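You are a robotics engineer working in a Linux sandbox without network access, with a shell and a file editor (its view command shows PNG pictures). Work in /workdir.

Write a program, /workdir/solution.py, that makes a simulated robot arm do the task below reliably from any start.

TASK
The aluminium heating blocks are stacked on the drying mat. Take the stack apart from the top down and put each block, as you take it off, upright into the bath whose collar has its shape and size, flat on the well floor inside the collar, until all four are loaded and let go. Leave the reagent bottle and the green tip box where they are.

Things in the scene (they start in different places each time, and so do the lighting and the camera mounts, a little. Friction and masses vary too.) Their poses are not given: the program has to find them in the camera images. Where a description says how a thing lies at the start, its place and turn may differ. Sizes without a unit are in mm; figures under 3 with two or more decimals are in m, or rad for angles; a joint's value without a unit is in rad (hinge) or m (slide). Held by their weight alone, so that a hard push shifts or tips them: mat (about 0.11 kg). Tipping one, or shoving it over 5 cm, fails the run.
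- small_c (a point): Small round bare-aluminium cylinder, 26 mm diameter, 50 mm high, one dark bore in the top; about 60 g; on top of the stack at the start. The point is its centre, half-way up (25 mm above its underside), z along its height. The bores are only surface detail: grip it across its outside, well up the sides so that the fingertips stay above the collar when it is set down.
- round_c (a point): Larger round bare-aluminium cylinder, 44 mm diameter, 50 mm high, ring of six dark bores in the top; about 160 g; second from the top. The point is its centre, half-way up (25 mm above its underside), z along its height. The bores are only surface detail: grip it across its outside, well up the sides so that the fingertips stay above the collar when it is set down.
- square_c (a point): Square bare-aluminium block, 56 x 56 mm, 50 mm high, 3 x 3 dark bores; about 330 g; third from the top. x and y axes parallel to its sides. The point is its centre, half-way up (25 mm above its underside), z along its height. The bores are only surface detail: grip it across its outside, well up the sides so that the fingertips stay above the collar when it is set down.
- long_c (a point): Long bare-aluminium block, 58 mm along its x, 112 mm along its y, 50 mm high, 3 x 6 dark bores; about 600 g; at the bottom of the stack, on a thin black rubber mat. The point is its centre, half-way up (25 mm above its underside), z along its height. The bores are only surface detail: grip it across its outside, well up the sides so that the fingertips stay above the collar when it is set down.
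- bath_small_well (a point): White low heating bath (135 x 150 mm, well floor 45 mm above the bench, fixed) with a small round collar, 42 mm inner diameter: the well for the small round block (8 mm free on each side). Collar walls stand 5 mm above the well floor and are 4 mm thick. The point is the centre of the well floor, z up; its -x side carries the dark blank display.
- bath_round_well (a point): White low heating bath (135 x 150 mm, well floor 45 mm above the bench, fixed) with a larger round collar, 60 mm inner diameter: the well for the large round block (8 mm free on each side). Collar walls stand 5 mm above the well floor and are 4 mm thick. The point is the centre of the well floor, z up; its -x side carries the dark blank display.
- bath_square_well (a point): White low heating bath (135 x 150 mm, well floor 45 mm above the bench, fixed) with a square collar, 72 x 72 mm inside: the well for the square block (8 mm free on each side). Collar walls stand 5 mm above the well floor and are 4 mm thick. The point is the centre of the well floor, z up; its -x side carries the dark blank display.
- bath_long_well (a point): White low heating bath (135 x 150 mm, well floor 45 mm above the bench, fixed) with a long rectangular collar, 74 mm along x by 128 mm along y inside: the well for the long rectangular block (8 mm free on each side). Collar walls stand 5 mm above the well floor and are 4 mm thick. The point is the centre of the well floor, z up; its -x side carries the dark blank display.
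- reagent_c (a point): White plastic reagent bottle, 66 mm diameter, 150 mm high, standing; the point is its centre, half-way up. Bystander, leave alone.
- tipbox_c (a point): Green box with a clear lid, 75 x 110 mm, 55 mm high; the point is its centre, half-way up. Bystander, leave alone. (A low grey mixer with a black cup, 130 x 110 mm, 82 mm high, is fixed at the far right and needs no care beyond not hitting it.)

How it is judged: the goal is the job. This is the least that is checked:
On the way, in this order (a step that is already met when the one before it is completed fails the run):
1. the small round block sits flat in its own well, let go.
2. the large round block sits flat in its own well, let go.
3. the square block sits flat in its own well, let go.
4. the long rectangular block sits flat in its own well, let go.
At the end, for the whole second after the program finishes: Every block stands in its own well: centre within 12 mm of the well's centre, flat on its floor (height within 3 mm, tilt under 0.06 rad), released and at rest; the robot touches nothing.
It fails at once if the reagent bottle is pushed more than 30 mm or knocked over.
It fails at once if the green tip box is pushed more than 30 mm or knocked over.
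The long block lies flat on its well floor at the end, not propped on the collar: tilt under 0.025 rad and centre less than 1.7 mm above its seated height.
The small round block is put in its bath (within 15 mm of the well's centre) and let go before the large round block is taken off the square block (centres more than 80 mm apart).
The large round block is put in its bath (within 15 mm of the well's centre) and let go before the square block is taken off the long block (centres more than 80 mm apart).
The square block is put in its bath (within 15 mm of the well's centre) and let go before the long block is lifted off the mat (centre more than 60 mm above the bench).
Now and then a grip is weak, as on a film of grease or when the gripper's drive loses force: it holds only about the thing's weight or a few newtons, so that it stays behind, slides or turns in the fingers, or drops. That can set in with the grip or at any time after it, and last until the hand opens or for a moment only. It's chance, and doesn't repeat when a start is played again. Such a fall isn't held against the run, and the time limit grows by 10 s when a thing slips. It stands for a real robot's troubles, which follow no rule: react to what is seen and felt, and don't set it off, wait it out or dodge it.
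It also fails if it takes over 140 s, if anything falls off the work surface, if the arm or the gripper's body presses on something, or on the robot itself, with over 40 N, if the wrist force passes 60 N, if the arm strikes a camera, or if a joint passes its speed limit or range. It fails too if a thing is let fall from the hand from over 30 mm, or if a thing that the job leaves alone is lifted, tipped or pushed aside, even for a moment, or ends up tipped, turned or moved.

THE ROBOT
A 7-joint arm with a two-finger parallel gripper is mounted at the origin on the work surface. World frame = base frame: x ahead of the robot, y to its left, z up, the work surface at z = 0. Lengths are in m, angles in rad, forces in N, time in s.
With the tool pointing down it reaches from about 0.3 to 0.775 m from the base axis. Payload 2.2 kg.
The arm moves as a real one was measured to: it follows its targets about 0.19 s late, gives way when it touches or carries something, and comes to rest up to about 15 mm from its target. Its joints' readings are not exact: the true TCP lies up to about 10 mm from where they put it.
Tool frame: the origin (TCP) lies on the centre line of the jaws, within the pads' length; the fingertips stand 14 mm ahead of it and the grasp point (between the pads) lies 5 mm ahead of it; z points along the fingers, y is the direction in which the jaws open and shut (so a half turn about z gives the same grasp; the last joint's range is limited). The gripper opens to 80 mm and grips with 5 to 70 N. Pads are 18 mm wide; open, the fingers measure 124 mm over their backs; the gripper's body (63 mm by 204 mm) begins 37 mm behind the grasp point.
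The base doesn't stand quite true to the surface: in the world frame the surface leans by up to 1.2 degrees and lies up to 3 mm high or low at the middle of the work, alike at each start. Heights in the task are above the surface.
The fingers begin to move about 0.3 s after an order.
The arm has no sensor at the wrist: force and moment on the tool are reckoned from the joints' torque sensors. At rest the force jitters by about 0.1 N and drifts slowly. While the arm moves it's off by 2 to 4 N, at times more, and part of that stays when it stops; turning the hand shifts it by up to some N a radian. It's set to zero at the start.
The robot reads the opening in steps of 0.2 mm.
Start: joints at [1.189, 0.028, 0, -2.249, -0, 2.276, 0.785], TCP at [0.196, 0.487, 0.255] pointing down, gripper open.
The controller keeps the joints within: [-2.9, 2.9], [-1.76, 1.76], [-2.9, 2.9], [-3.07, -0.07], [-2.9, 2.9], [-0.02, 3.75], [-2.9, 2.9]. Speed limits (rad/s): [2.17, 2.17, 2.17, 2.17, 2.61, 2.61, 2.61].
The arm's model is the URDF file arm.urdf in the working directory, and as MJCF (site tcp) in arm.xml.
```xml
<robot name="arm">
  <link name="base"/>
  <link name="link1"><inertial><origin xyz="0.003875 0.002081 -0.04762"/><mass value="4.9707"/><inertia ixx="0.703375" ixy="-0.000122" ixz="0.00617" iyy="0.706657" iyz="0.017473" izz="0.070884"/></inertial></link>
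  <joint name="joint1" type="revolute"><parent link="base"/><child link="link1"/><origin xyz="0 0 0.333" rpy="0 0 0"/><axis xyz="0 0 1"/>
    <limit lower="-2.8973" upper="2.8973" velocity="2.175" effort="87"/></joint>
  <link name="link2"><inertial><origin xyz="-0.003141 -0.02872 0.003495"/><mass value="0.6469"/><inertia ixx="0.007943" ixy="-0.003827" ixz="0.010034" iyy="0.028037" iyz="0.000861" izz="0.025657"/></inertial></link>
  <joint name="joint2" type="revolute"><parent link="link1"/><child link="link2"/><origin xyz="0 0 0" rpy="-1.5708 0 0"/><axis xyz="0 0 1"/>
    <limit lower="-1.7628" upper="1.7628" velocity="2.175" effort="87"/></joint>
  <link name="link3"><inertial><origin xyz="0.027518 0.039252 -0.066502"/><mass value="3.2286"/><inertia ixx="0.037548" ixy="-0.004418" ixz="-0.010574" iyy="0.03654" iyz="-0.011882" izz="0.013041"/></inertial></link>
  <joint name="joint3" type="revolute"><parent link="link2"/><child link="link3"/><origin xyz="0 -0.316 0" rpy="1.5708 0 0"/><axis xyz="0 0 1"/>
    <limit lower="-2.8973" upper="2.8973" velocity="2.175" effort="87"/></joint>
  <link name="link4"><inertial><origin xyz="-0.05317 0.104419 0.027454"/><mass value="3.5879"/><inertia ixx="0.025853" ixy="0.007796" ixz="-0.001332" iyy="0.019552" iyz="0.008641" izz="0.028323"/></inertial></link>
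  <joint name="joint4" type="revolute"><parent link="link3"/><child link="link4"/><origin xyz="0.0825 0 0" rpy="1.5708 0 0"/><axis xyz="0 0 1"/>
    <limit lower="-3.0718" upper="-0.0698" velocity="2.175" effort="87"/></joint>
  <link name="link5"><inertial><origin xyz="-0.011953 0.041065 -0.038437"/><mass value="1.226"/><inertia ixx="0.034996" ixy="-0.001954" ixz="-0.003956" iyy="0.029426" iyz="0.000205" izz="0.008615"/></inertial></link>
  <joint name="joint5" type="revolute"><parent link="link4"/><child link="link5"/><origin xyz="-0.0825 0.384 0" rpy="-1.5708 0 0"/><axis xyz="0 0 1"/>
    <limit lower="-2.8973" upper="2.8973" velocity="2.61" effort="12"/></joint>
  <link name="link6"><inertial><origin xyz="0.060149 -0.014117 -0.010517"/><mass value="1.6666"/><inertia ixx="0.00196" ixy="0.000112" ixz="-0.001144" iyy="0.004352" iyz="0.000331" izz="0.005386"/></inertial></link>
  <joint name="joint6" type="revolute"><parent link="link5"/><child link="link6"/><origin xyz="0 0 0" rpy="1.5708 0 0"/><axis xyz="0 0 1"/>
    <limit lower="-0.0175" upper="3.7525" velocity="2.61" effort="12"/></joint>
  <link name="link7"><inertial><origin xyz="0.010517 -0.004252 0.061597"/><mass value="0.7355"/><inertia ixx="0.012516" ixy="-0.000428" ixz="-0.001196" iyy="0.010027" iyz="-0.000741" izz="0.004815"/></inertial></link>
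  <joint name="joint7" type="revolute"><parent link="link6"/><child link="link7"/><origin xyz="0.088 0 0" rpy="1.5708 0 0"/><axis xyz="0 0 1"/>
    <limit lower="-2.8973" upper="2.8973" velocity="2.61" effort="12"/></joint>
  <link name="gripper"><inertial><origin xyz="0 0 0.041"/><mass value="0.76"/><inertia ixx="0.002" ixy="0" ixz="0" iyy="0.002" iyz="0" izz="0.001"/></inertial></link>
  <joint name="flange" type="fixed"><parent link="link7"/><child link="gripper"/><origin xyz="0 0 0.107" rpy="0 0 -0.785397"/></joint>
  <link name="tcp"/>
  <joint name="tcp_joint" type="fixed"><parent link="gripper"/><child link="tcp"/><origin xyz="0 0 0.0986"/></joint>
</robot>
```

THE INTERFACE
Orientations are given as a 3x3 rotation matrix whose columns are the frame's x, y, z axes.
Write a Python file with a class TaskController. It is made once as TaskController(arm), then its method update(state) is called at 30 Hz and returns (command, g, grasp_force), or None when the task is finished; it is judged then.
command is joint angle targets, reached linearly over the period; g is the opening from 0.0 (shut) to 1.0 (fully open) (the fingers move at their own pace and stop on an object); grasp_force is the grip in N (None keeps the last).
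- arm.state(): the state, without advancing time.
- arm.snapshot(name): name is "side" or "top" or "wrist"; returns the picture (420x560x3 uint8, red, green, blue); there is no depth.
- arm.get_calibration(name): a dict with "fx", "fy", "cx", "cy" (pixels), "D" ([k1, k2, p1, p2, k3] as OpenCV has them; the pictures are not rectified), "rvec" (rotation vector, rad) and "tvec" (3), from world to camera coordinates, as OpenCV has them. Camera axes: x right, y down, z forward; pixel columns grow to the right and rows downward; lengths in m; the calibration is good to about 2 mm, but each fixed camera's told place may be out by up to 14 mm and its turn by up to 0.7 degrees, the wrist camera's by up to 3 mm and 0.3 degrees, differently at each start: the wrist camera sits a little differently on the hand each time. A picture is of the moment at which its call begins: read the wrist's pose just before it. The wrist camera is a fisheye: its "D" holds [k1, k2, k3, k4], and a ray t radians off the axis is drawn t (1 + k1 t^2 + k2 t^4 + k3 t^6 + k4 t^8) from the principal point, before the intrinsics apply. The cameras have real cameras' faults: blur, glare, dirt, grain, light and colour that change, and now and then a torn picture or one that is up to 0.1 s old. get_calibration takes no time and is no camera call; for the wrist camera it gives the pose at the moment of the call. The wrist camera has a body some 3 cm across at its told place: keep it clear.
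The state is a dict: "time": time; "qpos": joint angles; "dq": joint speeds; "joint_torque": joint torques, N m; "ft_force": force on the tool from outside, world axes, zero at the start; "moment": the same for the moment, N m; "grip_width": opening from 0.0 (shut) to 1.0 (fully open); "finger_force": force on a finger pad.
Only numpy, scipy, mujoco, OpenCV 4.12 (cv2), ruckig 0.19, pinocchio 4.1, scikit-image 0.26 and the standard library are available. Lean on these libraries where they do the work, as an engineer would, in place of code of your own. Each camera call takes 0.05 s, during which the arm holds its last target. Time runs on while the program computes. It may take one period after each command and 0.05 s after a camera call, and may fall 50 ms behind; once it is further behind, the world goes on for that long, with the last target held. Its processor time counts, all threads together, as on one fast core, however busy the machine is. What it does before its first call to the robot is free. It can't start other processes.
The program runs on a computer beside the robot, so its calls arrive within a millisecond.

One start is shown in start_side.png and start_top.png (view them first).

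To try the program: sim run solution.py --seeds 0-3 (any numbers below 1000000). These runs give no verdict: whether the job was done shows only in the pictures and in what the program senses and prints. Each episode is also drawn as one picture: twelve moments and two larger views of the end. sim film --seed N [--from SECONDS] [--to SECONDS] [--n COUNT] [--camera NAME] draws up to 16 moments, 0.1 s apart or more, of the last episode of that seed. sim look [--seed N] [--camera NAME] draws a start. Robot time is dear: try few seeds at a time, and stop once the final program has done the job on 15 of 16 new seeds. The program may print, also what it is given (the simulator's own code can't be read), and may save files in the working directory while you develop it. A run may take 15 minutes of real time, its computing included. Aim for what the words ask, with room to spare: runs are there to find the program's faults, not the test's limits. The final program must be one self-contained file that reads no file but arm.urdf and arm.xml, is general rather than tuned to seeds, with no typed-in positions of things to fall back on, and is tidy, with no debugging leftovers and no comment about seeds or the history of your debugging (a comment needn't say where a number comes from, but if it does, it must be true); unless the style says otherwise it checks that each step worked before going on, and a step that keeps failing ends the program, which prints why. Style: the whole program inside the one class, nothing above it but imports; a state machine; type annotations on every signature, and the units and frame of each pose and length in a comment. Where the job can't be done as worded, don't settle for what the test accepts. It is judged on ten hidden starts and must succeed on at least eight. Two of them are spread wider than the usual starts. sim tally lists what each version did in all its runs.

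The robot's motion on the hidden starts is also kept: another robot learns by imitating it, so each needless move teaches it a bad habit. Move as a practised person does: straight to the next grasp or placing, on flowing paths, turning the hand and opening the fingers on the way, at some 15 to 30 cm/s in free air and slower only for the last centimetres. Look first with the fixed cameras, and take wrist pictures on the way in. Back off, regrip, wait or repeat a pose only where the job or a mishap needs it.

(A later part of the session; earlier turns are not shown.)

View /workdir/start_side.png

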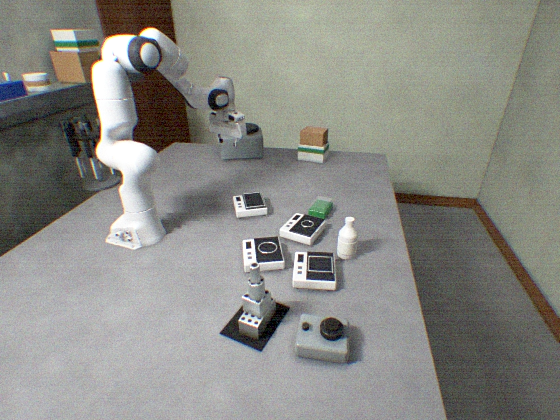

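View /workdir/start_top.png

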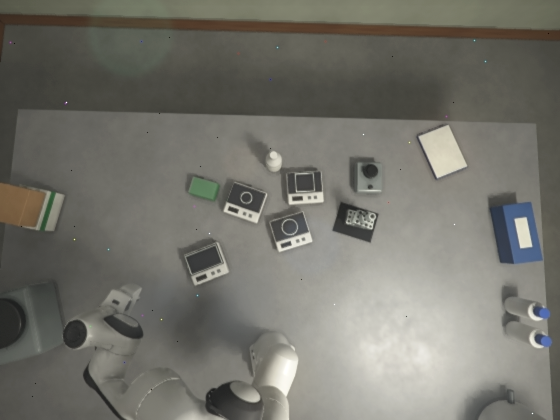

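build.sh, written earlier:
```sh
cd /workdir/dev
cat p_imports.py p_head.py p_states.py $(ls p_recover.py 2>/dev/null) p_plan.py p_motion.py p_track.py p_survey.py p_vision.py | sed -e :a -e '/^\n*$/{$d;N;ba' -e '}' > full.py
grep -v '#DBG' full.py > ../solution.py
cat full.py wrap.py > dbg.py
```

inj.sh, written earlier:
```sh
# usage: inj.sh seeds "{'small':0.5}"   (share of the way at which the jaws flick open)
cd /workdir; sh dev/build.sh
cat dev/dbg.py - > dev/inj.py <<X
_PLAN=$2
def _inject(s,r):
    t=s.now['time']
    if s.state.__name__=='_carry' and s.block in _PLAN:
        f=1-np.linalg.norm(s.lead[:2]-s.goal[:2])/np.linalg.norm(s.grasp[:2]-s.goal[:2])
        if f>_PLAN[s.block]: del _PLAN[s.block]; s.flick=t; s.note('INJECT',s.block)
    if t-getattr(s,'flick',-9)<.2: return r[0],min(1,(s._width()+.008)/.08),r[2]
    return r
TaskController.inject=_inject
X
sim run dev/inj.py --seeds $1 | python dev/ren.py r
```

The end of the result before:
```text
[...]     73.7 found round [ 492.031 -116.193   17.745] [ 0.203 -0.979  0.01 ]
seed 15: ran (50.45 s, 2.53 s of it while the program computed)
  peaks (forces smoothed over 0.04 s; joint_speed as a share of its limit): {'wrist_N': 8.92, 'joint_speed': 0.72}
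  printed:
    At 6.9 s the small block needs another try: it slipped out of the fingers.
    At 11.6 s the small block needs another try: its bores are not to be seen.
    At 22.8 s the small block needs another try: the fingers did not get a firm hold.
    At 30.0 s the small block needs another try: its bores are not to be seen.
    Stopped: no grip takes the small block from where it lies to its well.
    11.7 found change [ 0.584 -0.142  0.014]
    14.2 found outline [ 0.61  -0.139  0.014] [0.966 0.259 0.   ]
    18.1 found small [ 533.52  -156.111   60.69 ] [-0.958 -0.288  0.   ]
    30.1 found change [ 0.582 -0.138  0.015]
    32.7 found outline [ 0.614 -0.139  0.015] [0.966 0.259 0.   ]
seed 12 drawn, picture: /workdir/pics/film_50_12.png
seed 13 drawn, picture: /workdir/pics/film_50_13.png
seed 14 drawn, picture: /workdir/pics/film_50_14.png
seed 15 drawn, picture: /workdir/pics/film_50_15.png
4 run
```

```bash
cd /workdir; for s in 12 13 14 15; do cp data/r$s.pkl data/rc$s.pkl; done; python dev/off.py n r12 46 53 | grep -v 'bath\|mat'; python dev/off.py n r14 58.2 62 | grep -v 'bath\|mat'; python /tmp/c.py 12:12.8,39,41,43,51.8 13:12.4,16 14:15,53,58,61.7 15:14.2,16,18,32.7
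```

View /workdir/pics/w.png

```text
46.17 STATE _seek round off [-301.5  107.2   -2.3] goal [0.666 0.103 0.15  0.307 0.    0.   ]
48.82 grip round 0.02 0.0 -0.78 69.5 80.6 [ 0.591  0.173  0.03   1.222  0.791 -0.   ]
48.82 grip round 0.02 -0.004 -0.78 67.1 78.8 [ 0.591  0.173  0.034  1.222  0.791 -0.   ]
48.82 grip round 0.02 0.0 -0.95 56.0 71.7 [ 0.591  0.173  0.03   1.222  0.621 -0.   ]
48.82 grip round 0.02 -0.004 -0.95 48.1 64.3 [ 0.591  0.173  0.034  1.222  0.621 -0.   ]
48.82 grip round 0.02 0.0 -0.78 69.5 87.0 [ 0.591  0.173  0.03   1.222  0.791 -0.   ]
48.82 grip round 0.02 -0.004 -0.78 67.1 83.4 [ 0.591  0.173  0.034  1.222  0.791 -0.   ]
48.82 grip round 0.02 0.0 -0.95 56.0 70.0 [ 0.591  0.173  0.03   1.222  0.621 -0.   ]
48.82 grip round 0.02 -0.004 -0.95 48.1 62.7 [ 0.591  0.173  0.034  1.222  0.621 -0.   ]
48.82 STATE _approach round off [ 74.  -70.1 113.2] goal [ 0.591  0.173  0.034  1.222  0.621 -0.   ]
50.13 sight round [639.  178.1  63.7] 2.778 [0.357 0.934 0.003] share 0.208 1.0 v 0.122
50.32 sight round [635.2 180.   59. ] 2.78 [0.357 0.934 0.006] share 0.153 1.0 v 0.122
50.50 sight round [598.3 193.2  64.4] 2.801 [0.333 0.943 0.021] share 0.153 1.0 v 0.1
50.68 sight round [598.3 193.2  64.5] 2.801 [ 0.332  0.943 -0.014] share 0.194 1.0 v 0.074
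50.87 sight round [597.2 188.8  60.7] 2.791 [ 0.34  0.94 -0.04] share 0.153 1.0 v 0.09
51.05 sight round [604.1 189.9  64.7] 2.751 [ 0.381  0.925 -0.01 ] share 0.125 1.0 v 0.05
51.23 sight round [602.5 190.1  63.9] 2.797 [0.338 0.941 0.003] share 0.139 1.0 v 0.008
51.35 STATE _descend round off [ 8.4 24.6 34.8] goal [0.591 0.173 0.034 1.222 0.621 0.   ]
51.42 sight round [603.2 192.1  64.8] 2.805 [0.33  0.944 0.001] share 0.181 1.0 v 0.003
51.60 sight round [602.2 190.4  63.7] 2.795 [0.34  0.94  0.009] share 0.139 1.0 v 0.008
51.78 sight round [602.9 186.4  62.8] 2.793 [ 0.342  0.94  -0.012] share 0.194 1.0 v 0.052
51.97 sight round [602.4 188.9  57.9] 2.781 [ 0.353  0.936 -0.004] share 0.153 1.0 v 0.009
52.08 STATE _let_go round off [ 7.  16.5 24.8] goal [0.591 0.173 0.034 1.222 0.621 0.   ]
58.67 sight round [ 487.2 -128.    21.9] -0.381 [ 0.216 -0.976  0.034] share 0.889 1.0 v 0.0
59.05 sight round [ 487.5 -127.6   22.5] -0.321 [ 0.214 -0.976  0.027] share 0.903 1.0 v 0.045
59.43 sight round [ 488.9 -127.1   25.1] -0.134 [ 0.212 -0.977  0.017] share 0.889 1.0 v 0.106
59.62 sight round [ 489.2 -126.3   25.2] -0.137 [ 0.204 -0.979  0.024] share 0.917 1.0 v 0.082
59.80 sight round [ 489.8 -125.6   25.5] -0.139 [ 0.215 -0.977  0.018] share 0.917 1.0 v 0.089
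59.98 sight round [ 490.9 -125.6   27. ] 0.032 [ 0.21  -0.978  0.01 ] share 0.931 1.0 v 0.097
60.17 sight round [ 491.2 -124.3   26. ] 0.093 [ 0.208 -0.978  0.008] share 0.889 1.0 v 0.085
60.35 sight round [ 492.4 -124.4   27.7] 0.138 [ 0.21  -0.978  0.005] share 0.875 1.0 v 0.092
60.53 sight round [ 493.  -123.2   26.8] -0.012 [ 0.211 -0.977  0.015] share 0.903 1.0 v 0.097
61.17 STATE _descend round off [ 1.1  1.2 69.6] goal [ 0.488 -0.112  0.026 -1.358 -0.    -0.   ]
61.63 sight round [ 494.5 -120.3   25.7] 0.128 [ 0.226 -0.974  0.004] share 0.778 1.0 v 0.069
61.82 sight round [ 494.4 -120.3   25.7] 0.217 [ 0.212 -0.977 -0.   ] share 0.764 1.0 v 0.041
61.93 STATE _let_go round off [-0.3 -0.3 27.3] goal [ 0.488 -0.112  0.026 -1.358 -0.    -0.   ]
```

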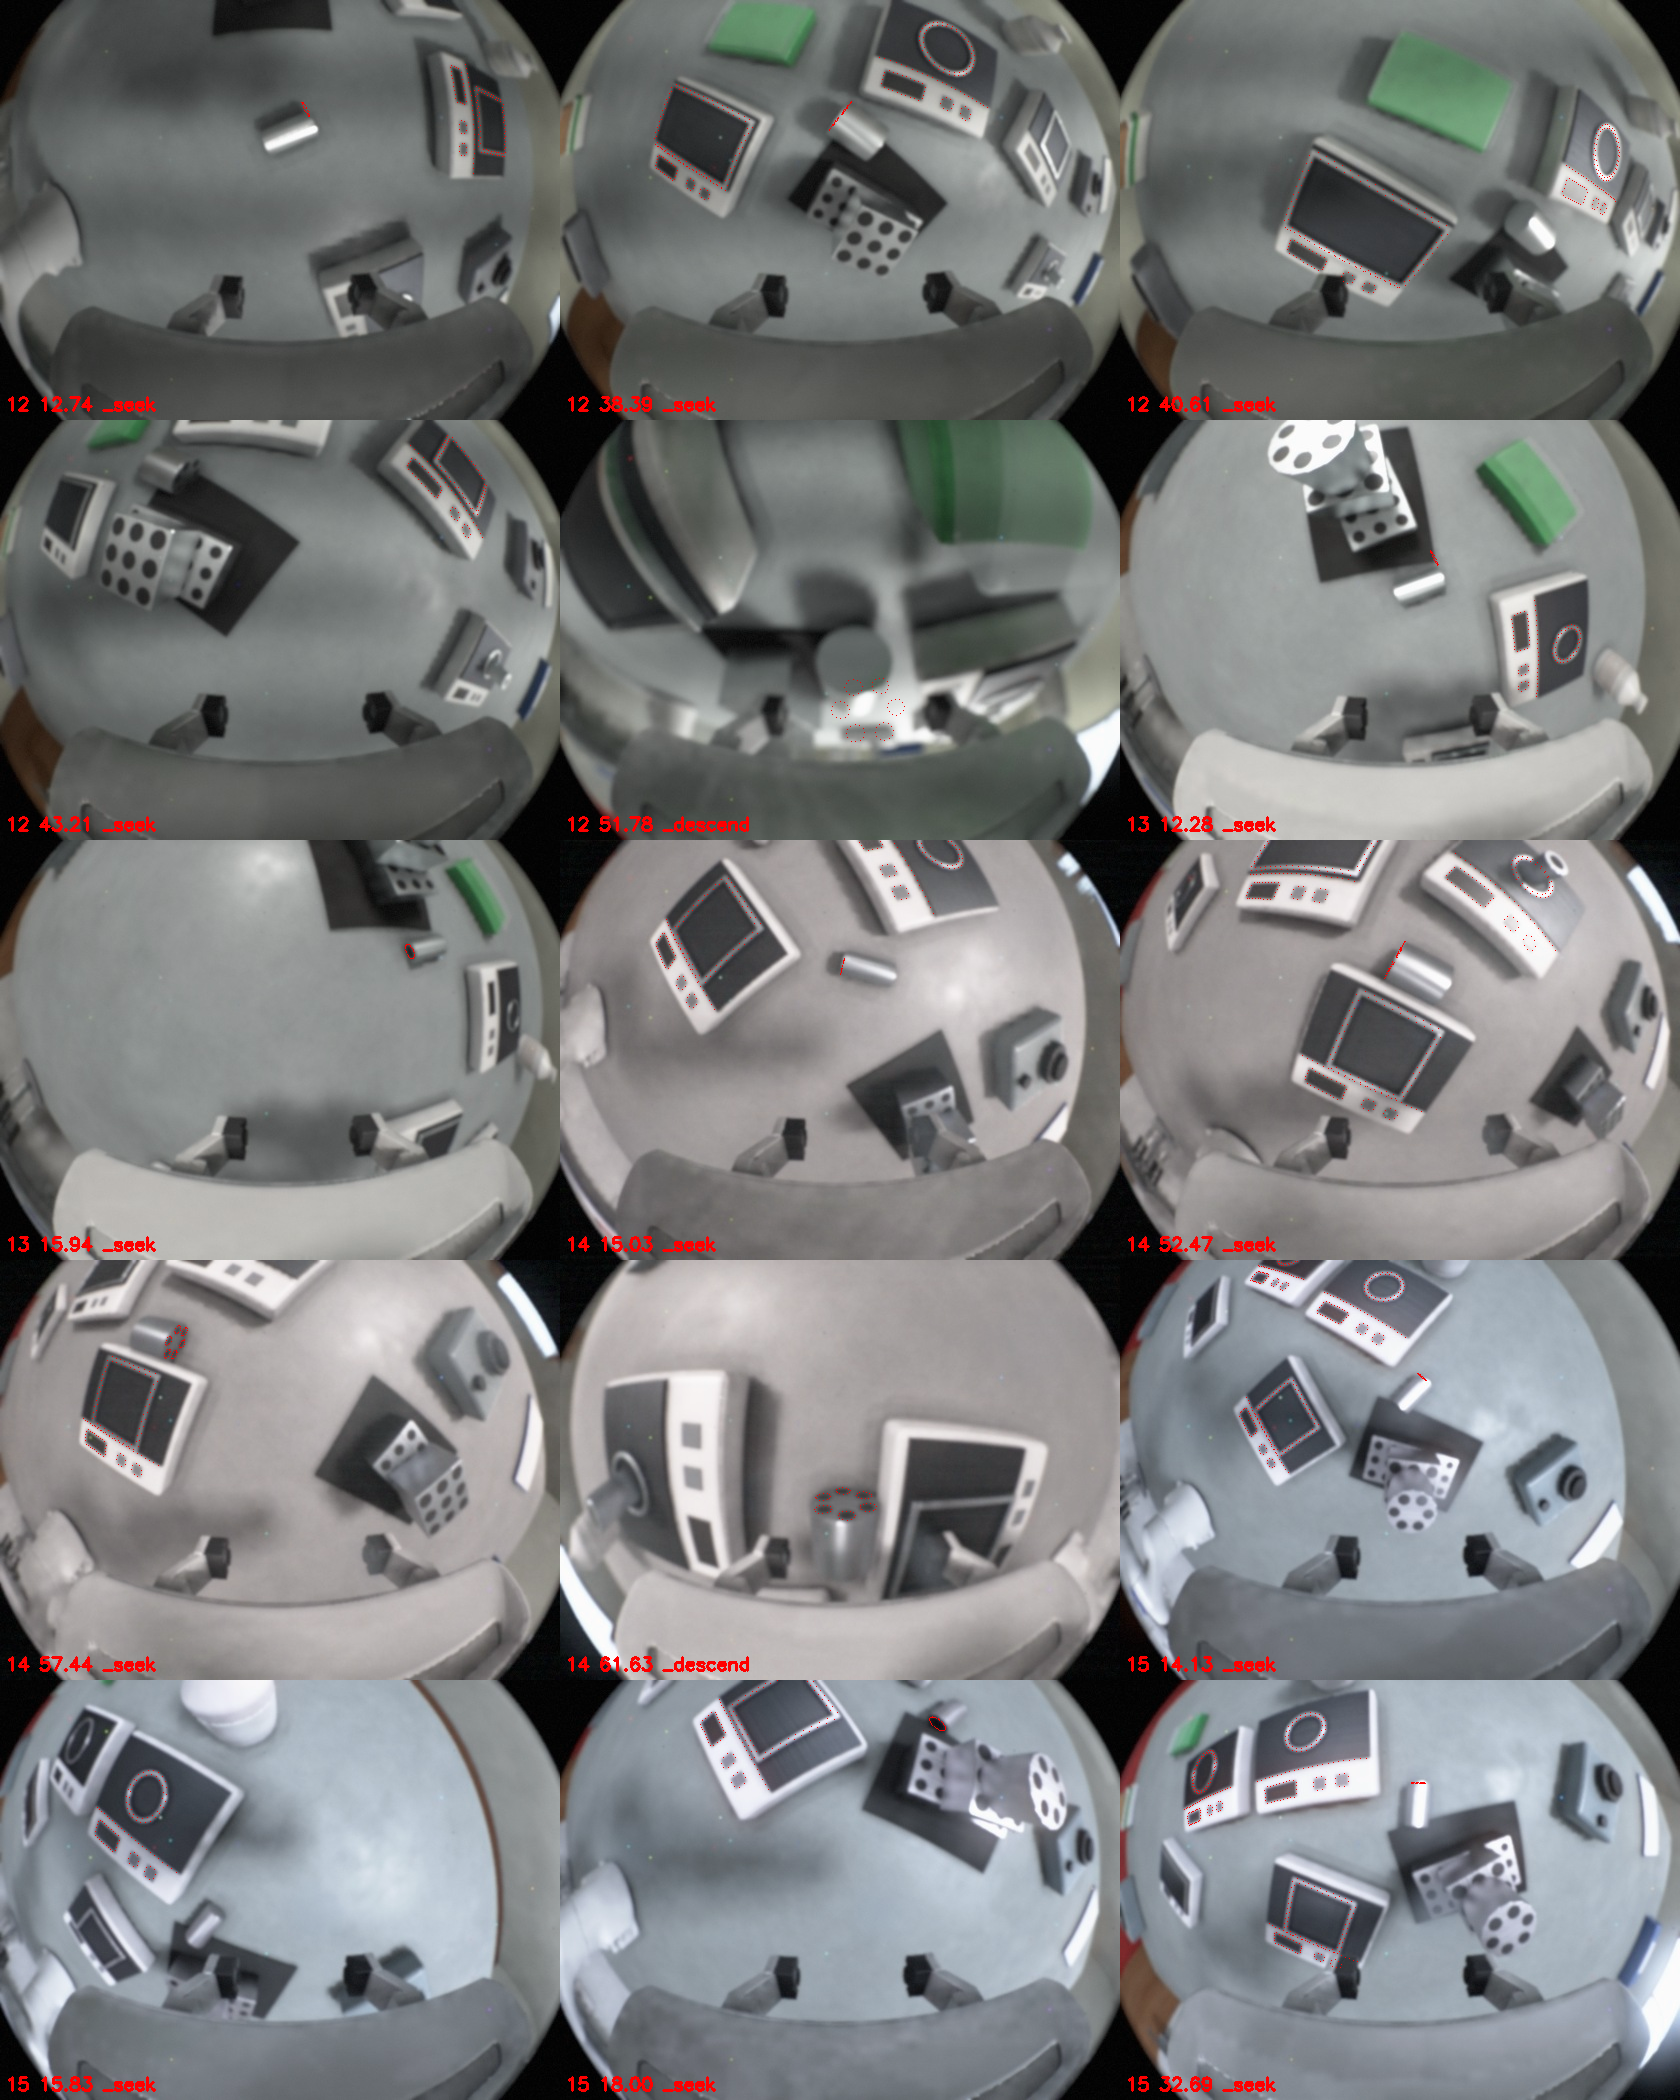

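```bash
cd /workdir; PYTHONPATH=dev python - <<'E'
from ed import *
sub('p_plan','''        jaws = block[:3, :3].T @ self._hand_pose(near)[:3, 1]
        nearest = np.arctan2(jaws[1], jaws[0]) - np.arctan2(grip[1, 1], grip[1, 0])
''','''        apart = np.linalg.inv(block) @ self._hand_pose(near) @ grip  # pose in the block frame
        nearest = np.arctan2(apart[1, 0] - apart[0, 1], apart[0, 0] + apart[1, 1])
''','''            room = min(self._clearance(self._hand_boxes(), self._apply(np.linalg.inv(hand), nearby)),
                       4 * (self._apply(hand, self._hand_corners())[..., 2].min() - bench))
            cost += max(0.0, 0.014 - room) + 3 * max(0.0, 0.005 - room)
            if cost < budget and room > -0.012 and''','''            room = self._clearance(self._hand_boxes(), self._apply(np.linalg.inv(hand), nearby))
            above_bench = self._apply(hand, self._hand_corners())[..., 2].min() - bench
            cost += max(0.0, 0.014 - room) + 3 * max(0.0, 0.005 - room) + 5 * max(0.0, 0.004 - above_bench)
            if cost < budget and room > least_room and above_bench > -0.005 and''',
''' and self._reachable(station, obstacles):''',''' and self._reachable(station, nearby):''','axis=1) < 0.22]','axis=1) < 0.3]',
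'''        best = (np.inf, near)
''','''        least_room = -0.008 if block[2, 2] > 0.9 else 0.001  # m; the boxes overstate the hand's rounded corners
        best = (np.inf, near)
''','np.linalg.norm(obstacles - forearm, axis=1).min() >','np.linalg.norm(obstacles - forearm, axis=1).min(initial=1) >')
meth('p_plan','_choose_grip','''
    def _grips(self) -> list[tuple[float, np.ndarray]]:
        """Ways to hold the block, as (awkwardness, its pose in the hand frame), the plainest first."""
        depths = (0.020, 0.014)  # m below the bored face
        shifts = [0.0, 0.011, -0.011, 0.022, -0.022] if self.block == "long" else [0.0]  # m along the block's y
        tilts = [0.0, 0.25, -0.25, 0.45, -0.45] if self.block == "long" else [0.0]  # rad about the jaws' axis
        if self.poses[self.block][2, 2] < np.cos(0.3):  # toppled: to be stood up by tilting the hand
            tilts += [side * tilt for tilt in (0.4, 0.62, 0.78, 0.95, np.pi / 2) for side in (1, -1)]
            shifts += [0.034, -0.034] if self.block == "long" else [0.004, -0.004]
        hands = [(0.3 * (0.020 - depth) + 0.15 * abs(shift) + 0.005 * abs(tilt), (0, shift, -depth, np.pi / 2, tilt, 0))
                 for depth, shift, tilt in product(depths, shifts, tilts)]  # stations in the block frame
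        if self.stopover is not None:  # end to end, which will do for moving it
            hands += [(0.002, (0, 0.004, -self.HEIGHT / 2, 0, 0, -np.pi / 2)),
                      (0.002, (0, -0.004, -self.HEIGHT / 2, 0, 0, np.pi / 2))]
        return [(cost, np.linalg.inv(self._hand_pose(np.array(hand)))) for cost, hand in sorted(hands)]

    def _choose_grip(self) -> float:
        """Set the plainest grip with room at both ends of the trip, and its grasp station; return the cost."""
        best = (np.inf, self.grip, self.goal)
        for cost, grip in self._grips():
            self.grip = grip
            if self._clearance(self._hand_boxes()[1:], self._apply(grip, self.shapes[self.block])) < 0.005:
                continue
            at_grasp, station = self._choose_station(self.poses[self.block], grip, self.lead, best[0] - cost)
            cost += at_grasp
            if cost < best[0]:
                cost += self._choose_station(self._destination(), grip, station, best[0] - cost)[0]
                if cost < best[0]: self.note("grip", self.block, np.linalg.inv(grip)[:3, 3], grip[2, :3], at_grasp * 1e3, cost * 1e3, station)  #DBG
                best = min(best, (cost, grip, station), key=lambda option: option[0])
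        cost, self.grip, self.goal = best
        return cost
''')
s=open('dev/p_states.py').read()
s=s.replace('cost, self.grip, self.goal = self._choose_grip()','cost = self._choose_grip()').replace('return 2 * self.HALF[self.block][0]','return self.HEIGHT if abs(self.grip[1, 2]) > 0.5 else 2 * self.HALF[self.block][0]')
s=s.replace("cramped = cost > 0.07","cramped = cost > 0.055")
open('dev/p_states.py','w').write(s)
meth('p_track','_settled','''
    def _settled(self, pose: np.ndarray, eye: np.ndarray) -> np.ndarray:
        """A world pose of the block seen from a world point (m); the small block's is put down on what is under it.

        One bore says little about distance and lean, but that block can hardly do other than stand or lie.
        """
        if self.block != "small":
            return pose
        if pose[2, 2] > 0.7:
            on_stack = pose[2, 3] > self.WELL_FLOOR + 1.6 * self.HEIGHT
            return self._pose(pose[:3, 3] if on_stack else self._on_support(eye, pose[:3, 3], self.HEIGHT, self.poses))
        bearing = np.arctan2(pose[1, 2], pose[0, 2])
        inwards = -self.HEIGHT / 2 * np.array([np.cos(bearing), np.sin(bearing), 0])  # m, world
        centre = self._on_support(eye + inwards, pose[:3, 3] + inwards, self.HALF["small"][0], self.poses)
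        return self._on_its_side(centre, bearing)

    def _on_support(self, eye: np.ndarray, point: np.ndarray, height: float,
                    poses: dict[str, np.ndarray]) -> np.ndarray:
        """Where the line through two world points (m) passes at a height (m) over a bath, or else over the bench."""
        bench = self._bench_height(point[:2], poses)
        on_bench, on_bath = (eye + (point - eye) * (bench + level + height - eye[2]) / (point - eye)[2]
                             for level in (0.0, self.WELL_FLOOR))
        inside = [self._apply(np.linalg.inv(poses["bath_" + block]), on_bath) for block in self.BLOCKS]
        return on_bath if any(-0.082 < x < 0.047 and abs(y) < 0.072 for x, y, _ in inside) else on_bench
''')
sub('p_track','place: np.ndarray) -> float:','place: np.ndarray, poses: dict[str, np.ndarray]) -> float:','[self.poses[name][:3, 3] - (*place','[poses[name][:3, 3] - (*place')
sub('p_plan','_bench_height(block[:2, 3])','_bench_height(block[:2, 3], self.poses)','_bench_height(places[best])','_bench_height(places[best], self.poses)')
s=open('dev/p_survey.py').read();a=s.index('        ray = grid.reshape')
s=s[:a]+'''        spot = self._on_support(view.eye, grid.reshape(-1, 3)[likely.argmax()], self.HALF[self.block][0], self.layout)
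        nearest = min(self.layout, key=lambda name: np.linalg.norm(self.layout[name][:3, 3] - spot))
        return spot + (self.poses[nearest] - self.layout[nearest])[:3, 3]

'''
open('dev/p_survey.py','w').write(s)
sub('t_survey','_,g,st=c._choose_grip()','_=c._choose_grip();g,st=c.grip,c.goal','N[-1][2:5]!=(.02,0,0)','abs(N[-1][2]-(0,0,-.02)).max()>1e-4 or abs(st[4])>.1','np.array(N[-1][2:7])','*N[-1][2:6]')
E
sh dev/build.sh; sh dev/inj.sh 12-15 "{'small':.4,'round':.4,'square':.4,'long':.45}" | grep -v 'seated.* [0-9][0-9][0-9.]*\.[0-9]*$\|INJECT'
```

```text
seed 12: ran (105.33 s, 6.2 s of it while the program computed)
  peaks (forces smoothed over 0.04 s; joint_speed as a share of its limit): {'wrist_N': 9.26, 'joint_speed': 0.77}
  printed:
    At 6.2 s the small block needs another try: it slipped out of the fingers.
    At 10.2 s the small block needs another try: its bores are not to be seen.
    At 18.4 s the small block needs another try: the grip went slack.
    At 38.0 s the round block needs another try: it slipped out of the fingers.
    At 43.0 s the round block needs another try: its bores are not to be seen.
    At 75.0 s the square block needs another try: it slipped out of the fingers.
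    At 88.3 s the long block needs another try: it slipped out of the fingers.
    At 93.0 s the long block needs another try: its bores are not to be seen.
    All four blocks are in their baths.
    10.4 found change [ 0.364 -0.085  0.02 ]
    12.6 found outline [ 0.38  -0.078  0.02 ] [0.966 0.259 0.   ]
    14.1 found small [387.444 -92.68   17.259] [0.989 0.148 0.   ]
    32.7 seated small [-0.275  1.108 -0.139] [ 0.001 -0.001] 1.206
    43.2 found change [ 0.61  -0.021  0.029]
    47.0 found outline [ 0.628 -0.018  0.029] [0.966 0.259 0.   ]
    51.6 found round [590.352 -52.625  14.915] [-0.887 -0.461  0.034]
    70.1 seated round [-0.039  0.272 -0.214] [-0.002  0.009] 0.188
    76.7 found square [586.697 -48.247  49.921] [-0.005  0.002  1.   ]
    83.5 seated square [-1.466  0.155  0.183] [-0.02  -0.009] 0.64
    93.2 found change [0.531 0.264 0.034]
    97.3 found long [534.121 222.634  78.419] [-0.137 -0.506  0.852]
    103.1 seated long [-0.792 -1.452  1.853] [-0.027 -0.011] 1.048
seed 13: ran (52.93 s, 2.83 s of it while the program computed)
  peaks (forces smoothed over 0.04 s; joint_speed as a share of its limit): {'wrist_N': 9.53, 'joint_speed': 0.83}
  printed:
    At 5.2 s the small block needs another try: it slipped out of the fingers.
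    At 9.8 s the small block needs another try: its bores are not to be seen.
    At 34.3 s the small block needs another try: it is not seen to sit in its well.
    At 40.9 s the small block needs another try: its bores are not to be seen.
    Stopped: no grip takes the small block from where it lies to its well.
    9.9 found change [0.512 0.304 0.025]
    12.4 found outline [0.531 0.289 0.025] [0.996 0.087 0.   ]
    16.1 found small [479.039 271.644  23.299] [-1.    -0.025  0.   ]
    41.1 found change [0.507 0.304 0.025]
    43.1 found outline [0.468 0.313 0.025] [-0.996  0.087  0.   ]
seed 14: ran (60.08 s, 4.33 s of it while the program computed)
  peaks (forces smoothed over 0.04 s; joint_speed as a share of its limit): {'wrist_N': 6.88, 'joint_speed': 0.53}
  printed:
    At 7.6 s the small block needs another try: it slipped out of the fingers.
    At 12.4 s the small block needs another try: its bores are not to be seen.
    At 46.7 s the round block needs another try: it slipped out of the fingers.
    At 50.9 s the round block needs another try: its bores are not to be seen.
    Stopped: no grip takes the round block from where it lies to its well.
    12.5 found change [ 0.508 -0.212  0.01 ]
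    15.1 found outline [ 0.503 -0.206  0.01 ] [-0.819  0.574  0.   ]
    40.9 seated small [ 0.375 -0.522 -2.153] [0.003 0.002] 0.658
    51.0 found change [ 0.492 -0.094  0.021]
    53.7 found outline [ 0.498 -0.08   0.021] [-0.259  0.966  0.   ]
    58.4 found round [ 504.05  -125.989   12.571] [ 0.21  -0.976  0.055]
seed 15: ran (34.07 s, 1.45 s of it while the program computed)
  peaks (forces smoothed over 0.04 s; joint_speed as a share of its limit): {'wrist_N': 7.38, 'joint_speed': 0.49}
  printed:
    At 6.6 s the small block needs another try: the grip went slack.
    At 8.6 s the small block needs another try: it slipped out of the fingers.
    At 13.2 s the small block needs another try: its bores are not to be seen.
    Stopped: no grip takes the small block from where it lies to its well.
    13.3 found change [ 0.553 -0.075  0.014]
    15.9 found outline [ 0.548 -0.061  0.014] [-0.259  0.966  0.   ]
seed 12 drawn, picture: /workdir/pics/film_54_12.png
seed 13 drawn, picture: /workdir/pics/film_54_13.png
seed 14 drawn, picture: /workdir/pics/film_54_14.png
seed 15 drawn, picture: /workdir/pics/film_54_15.png
4 run
```

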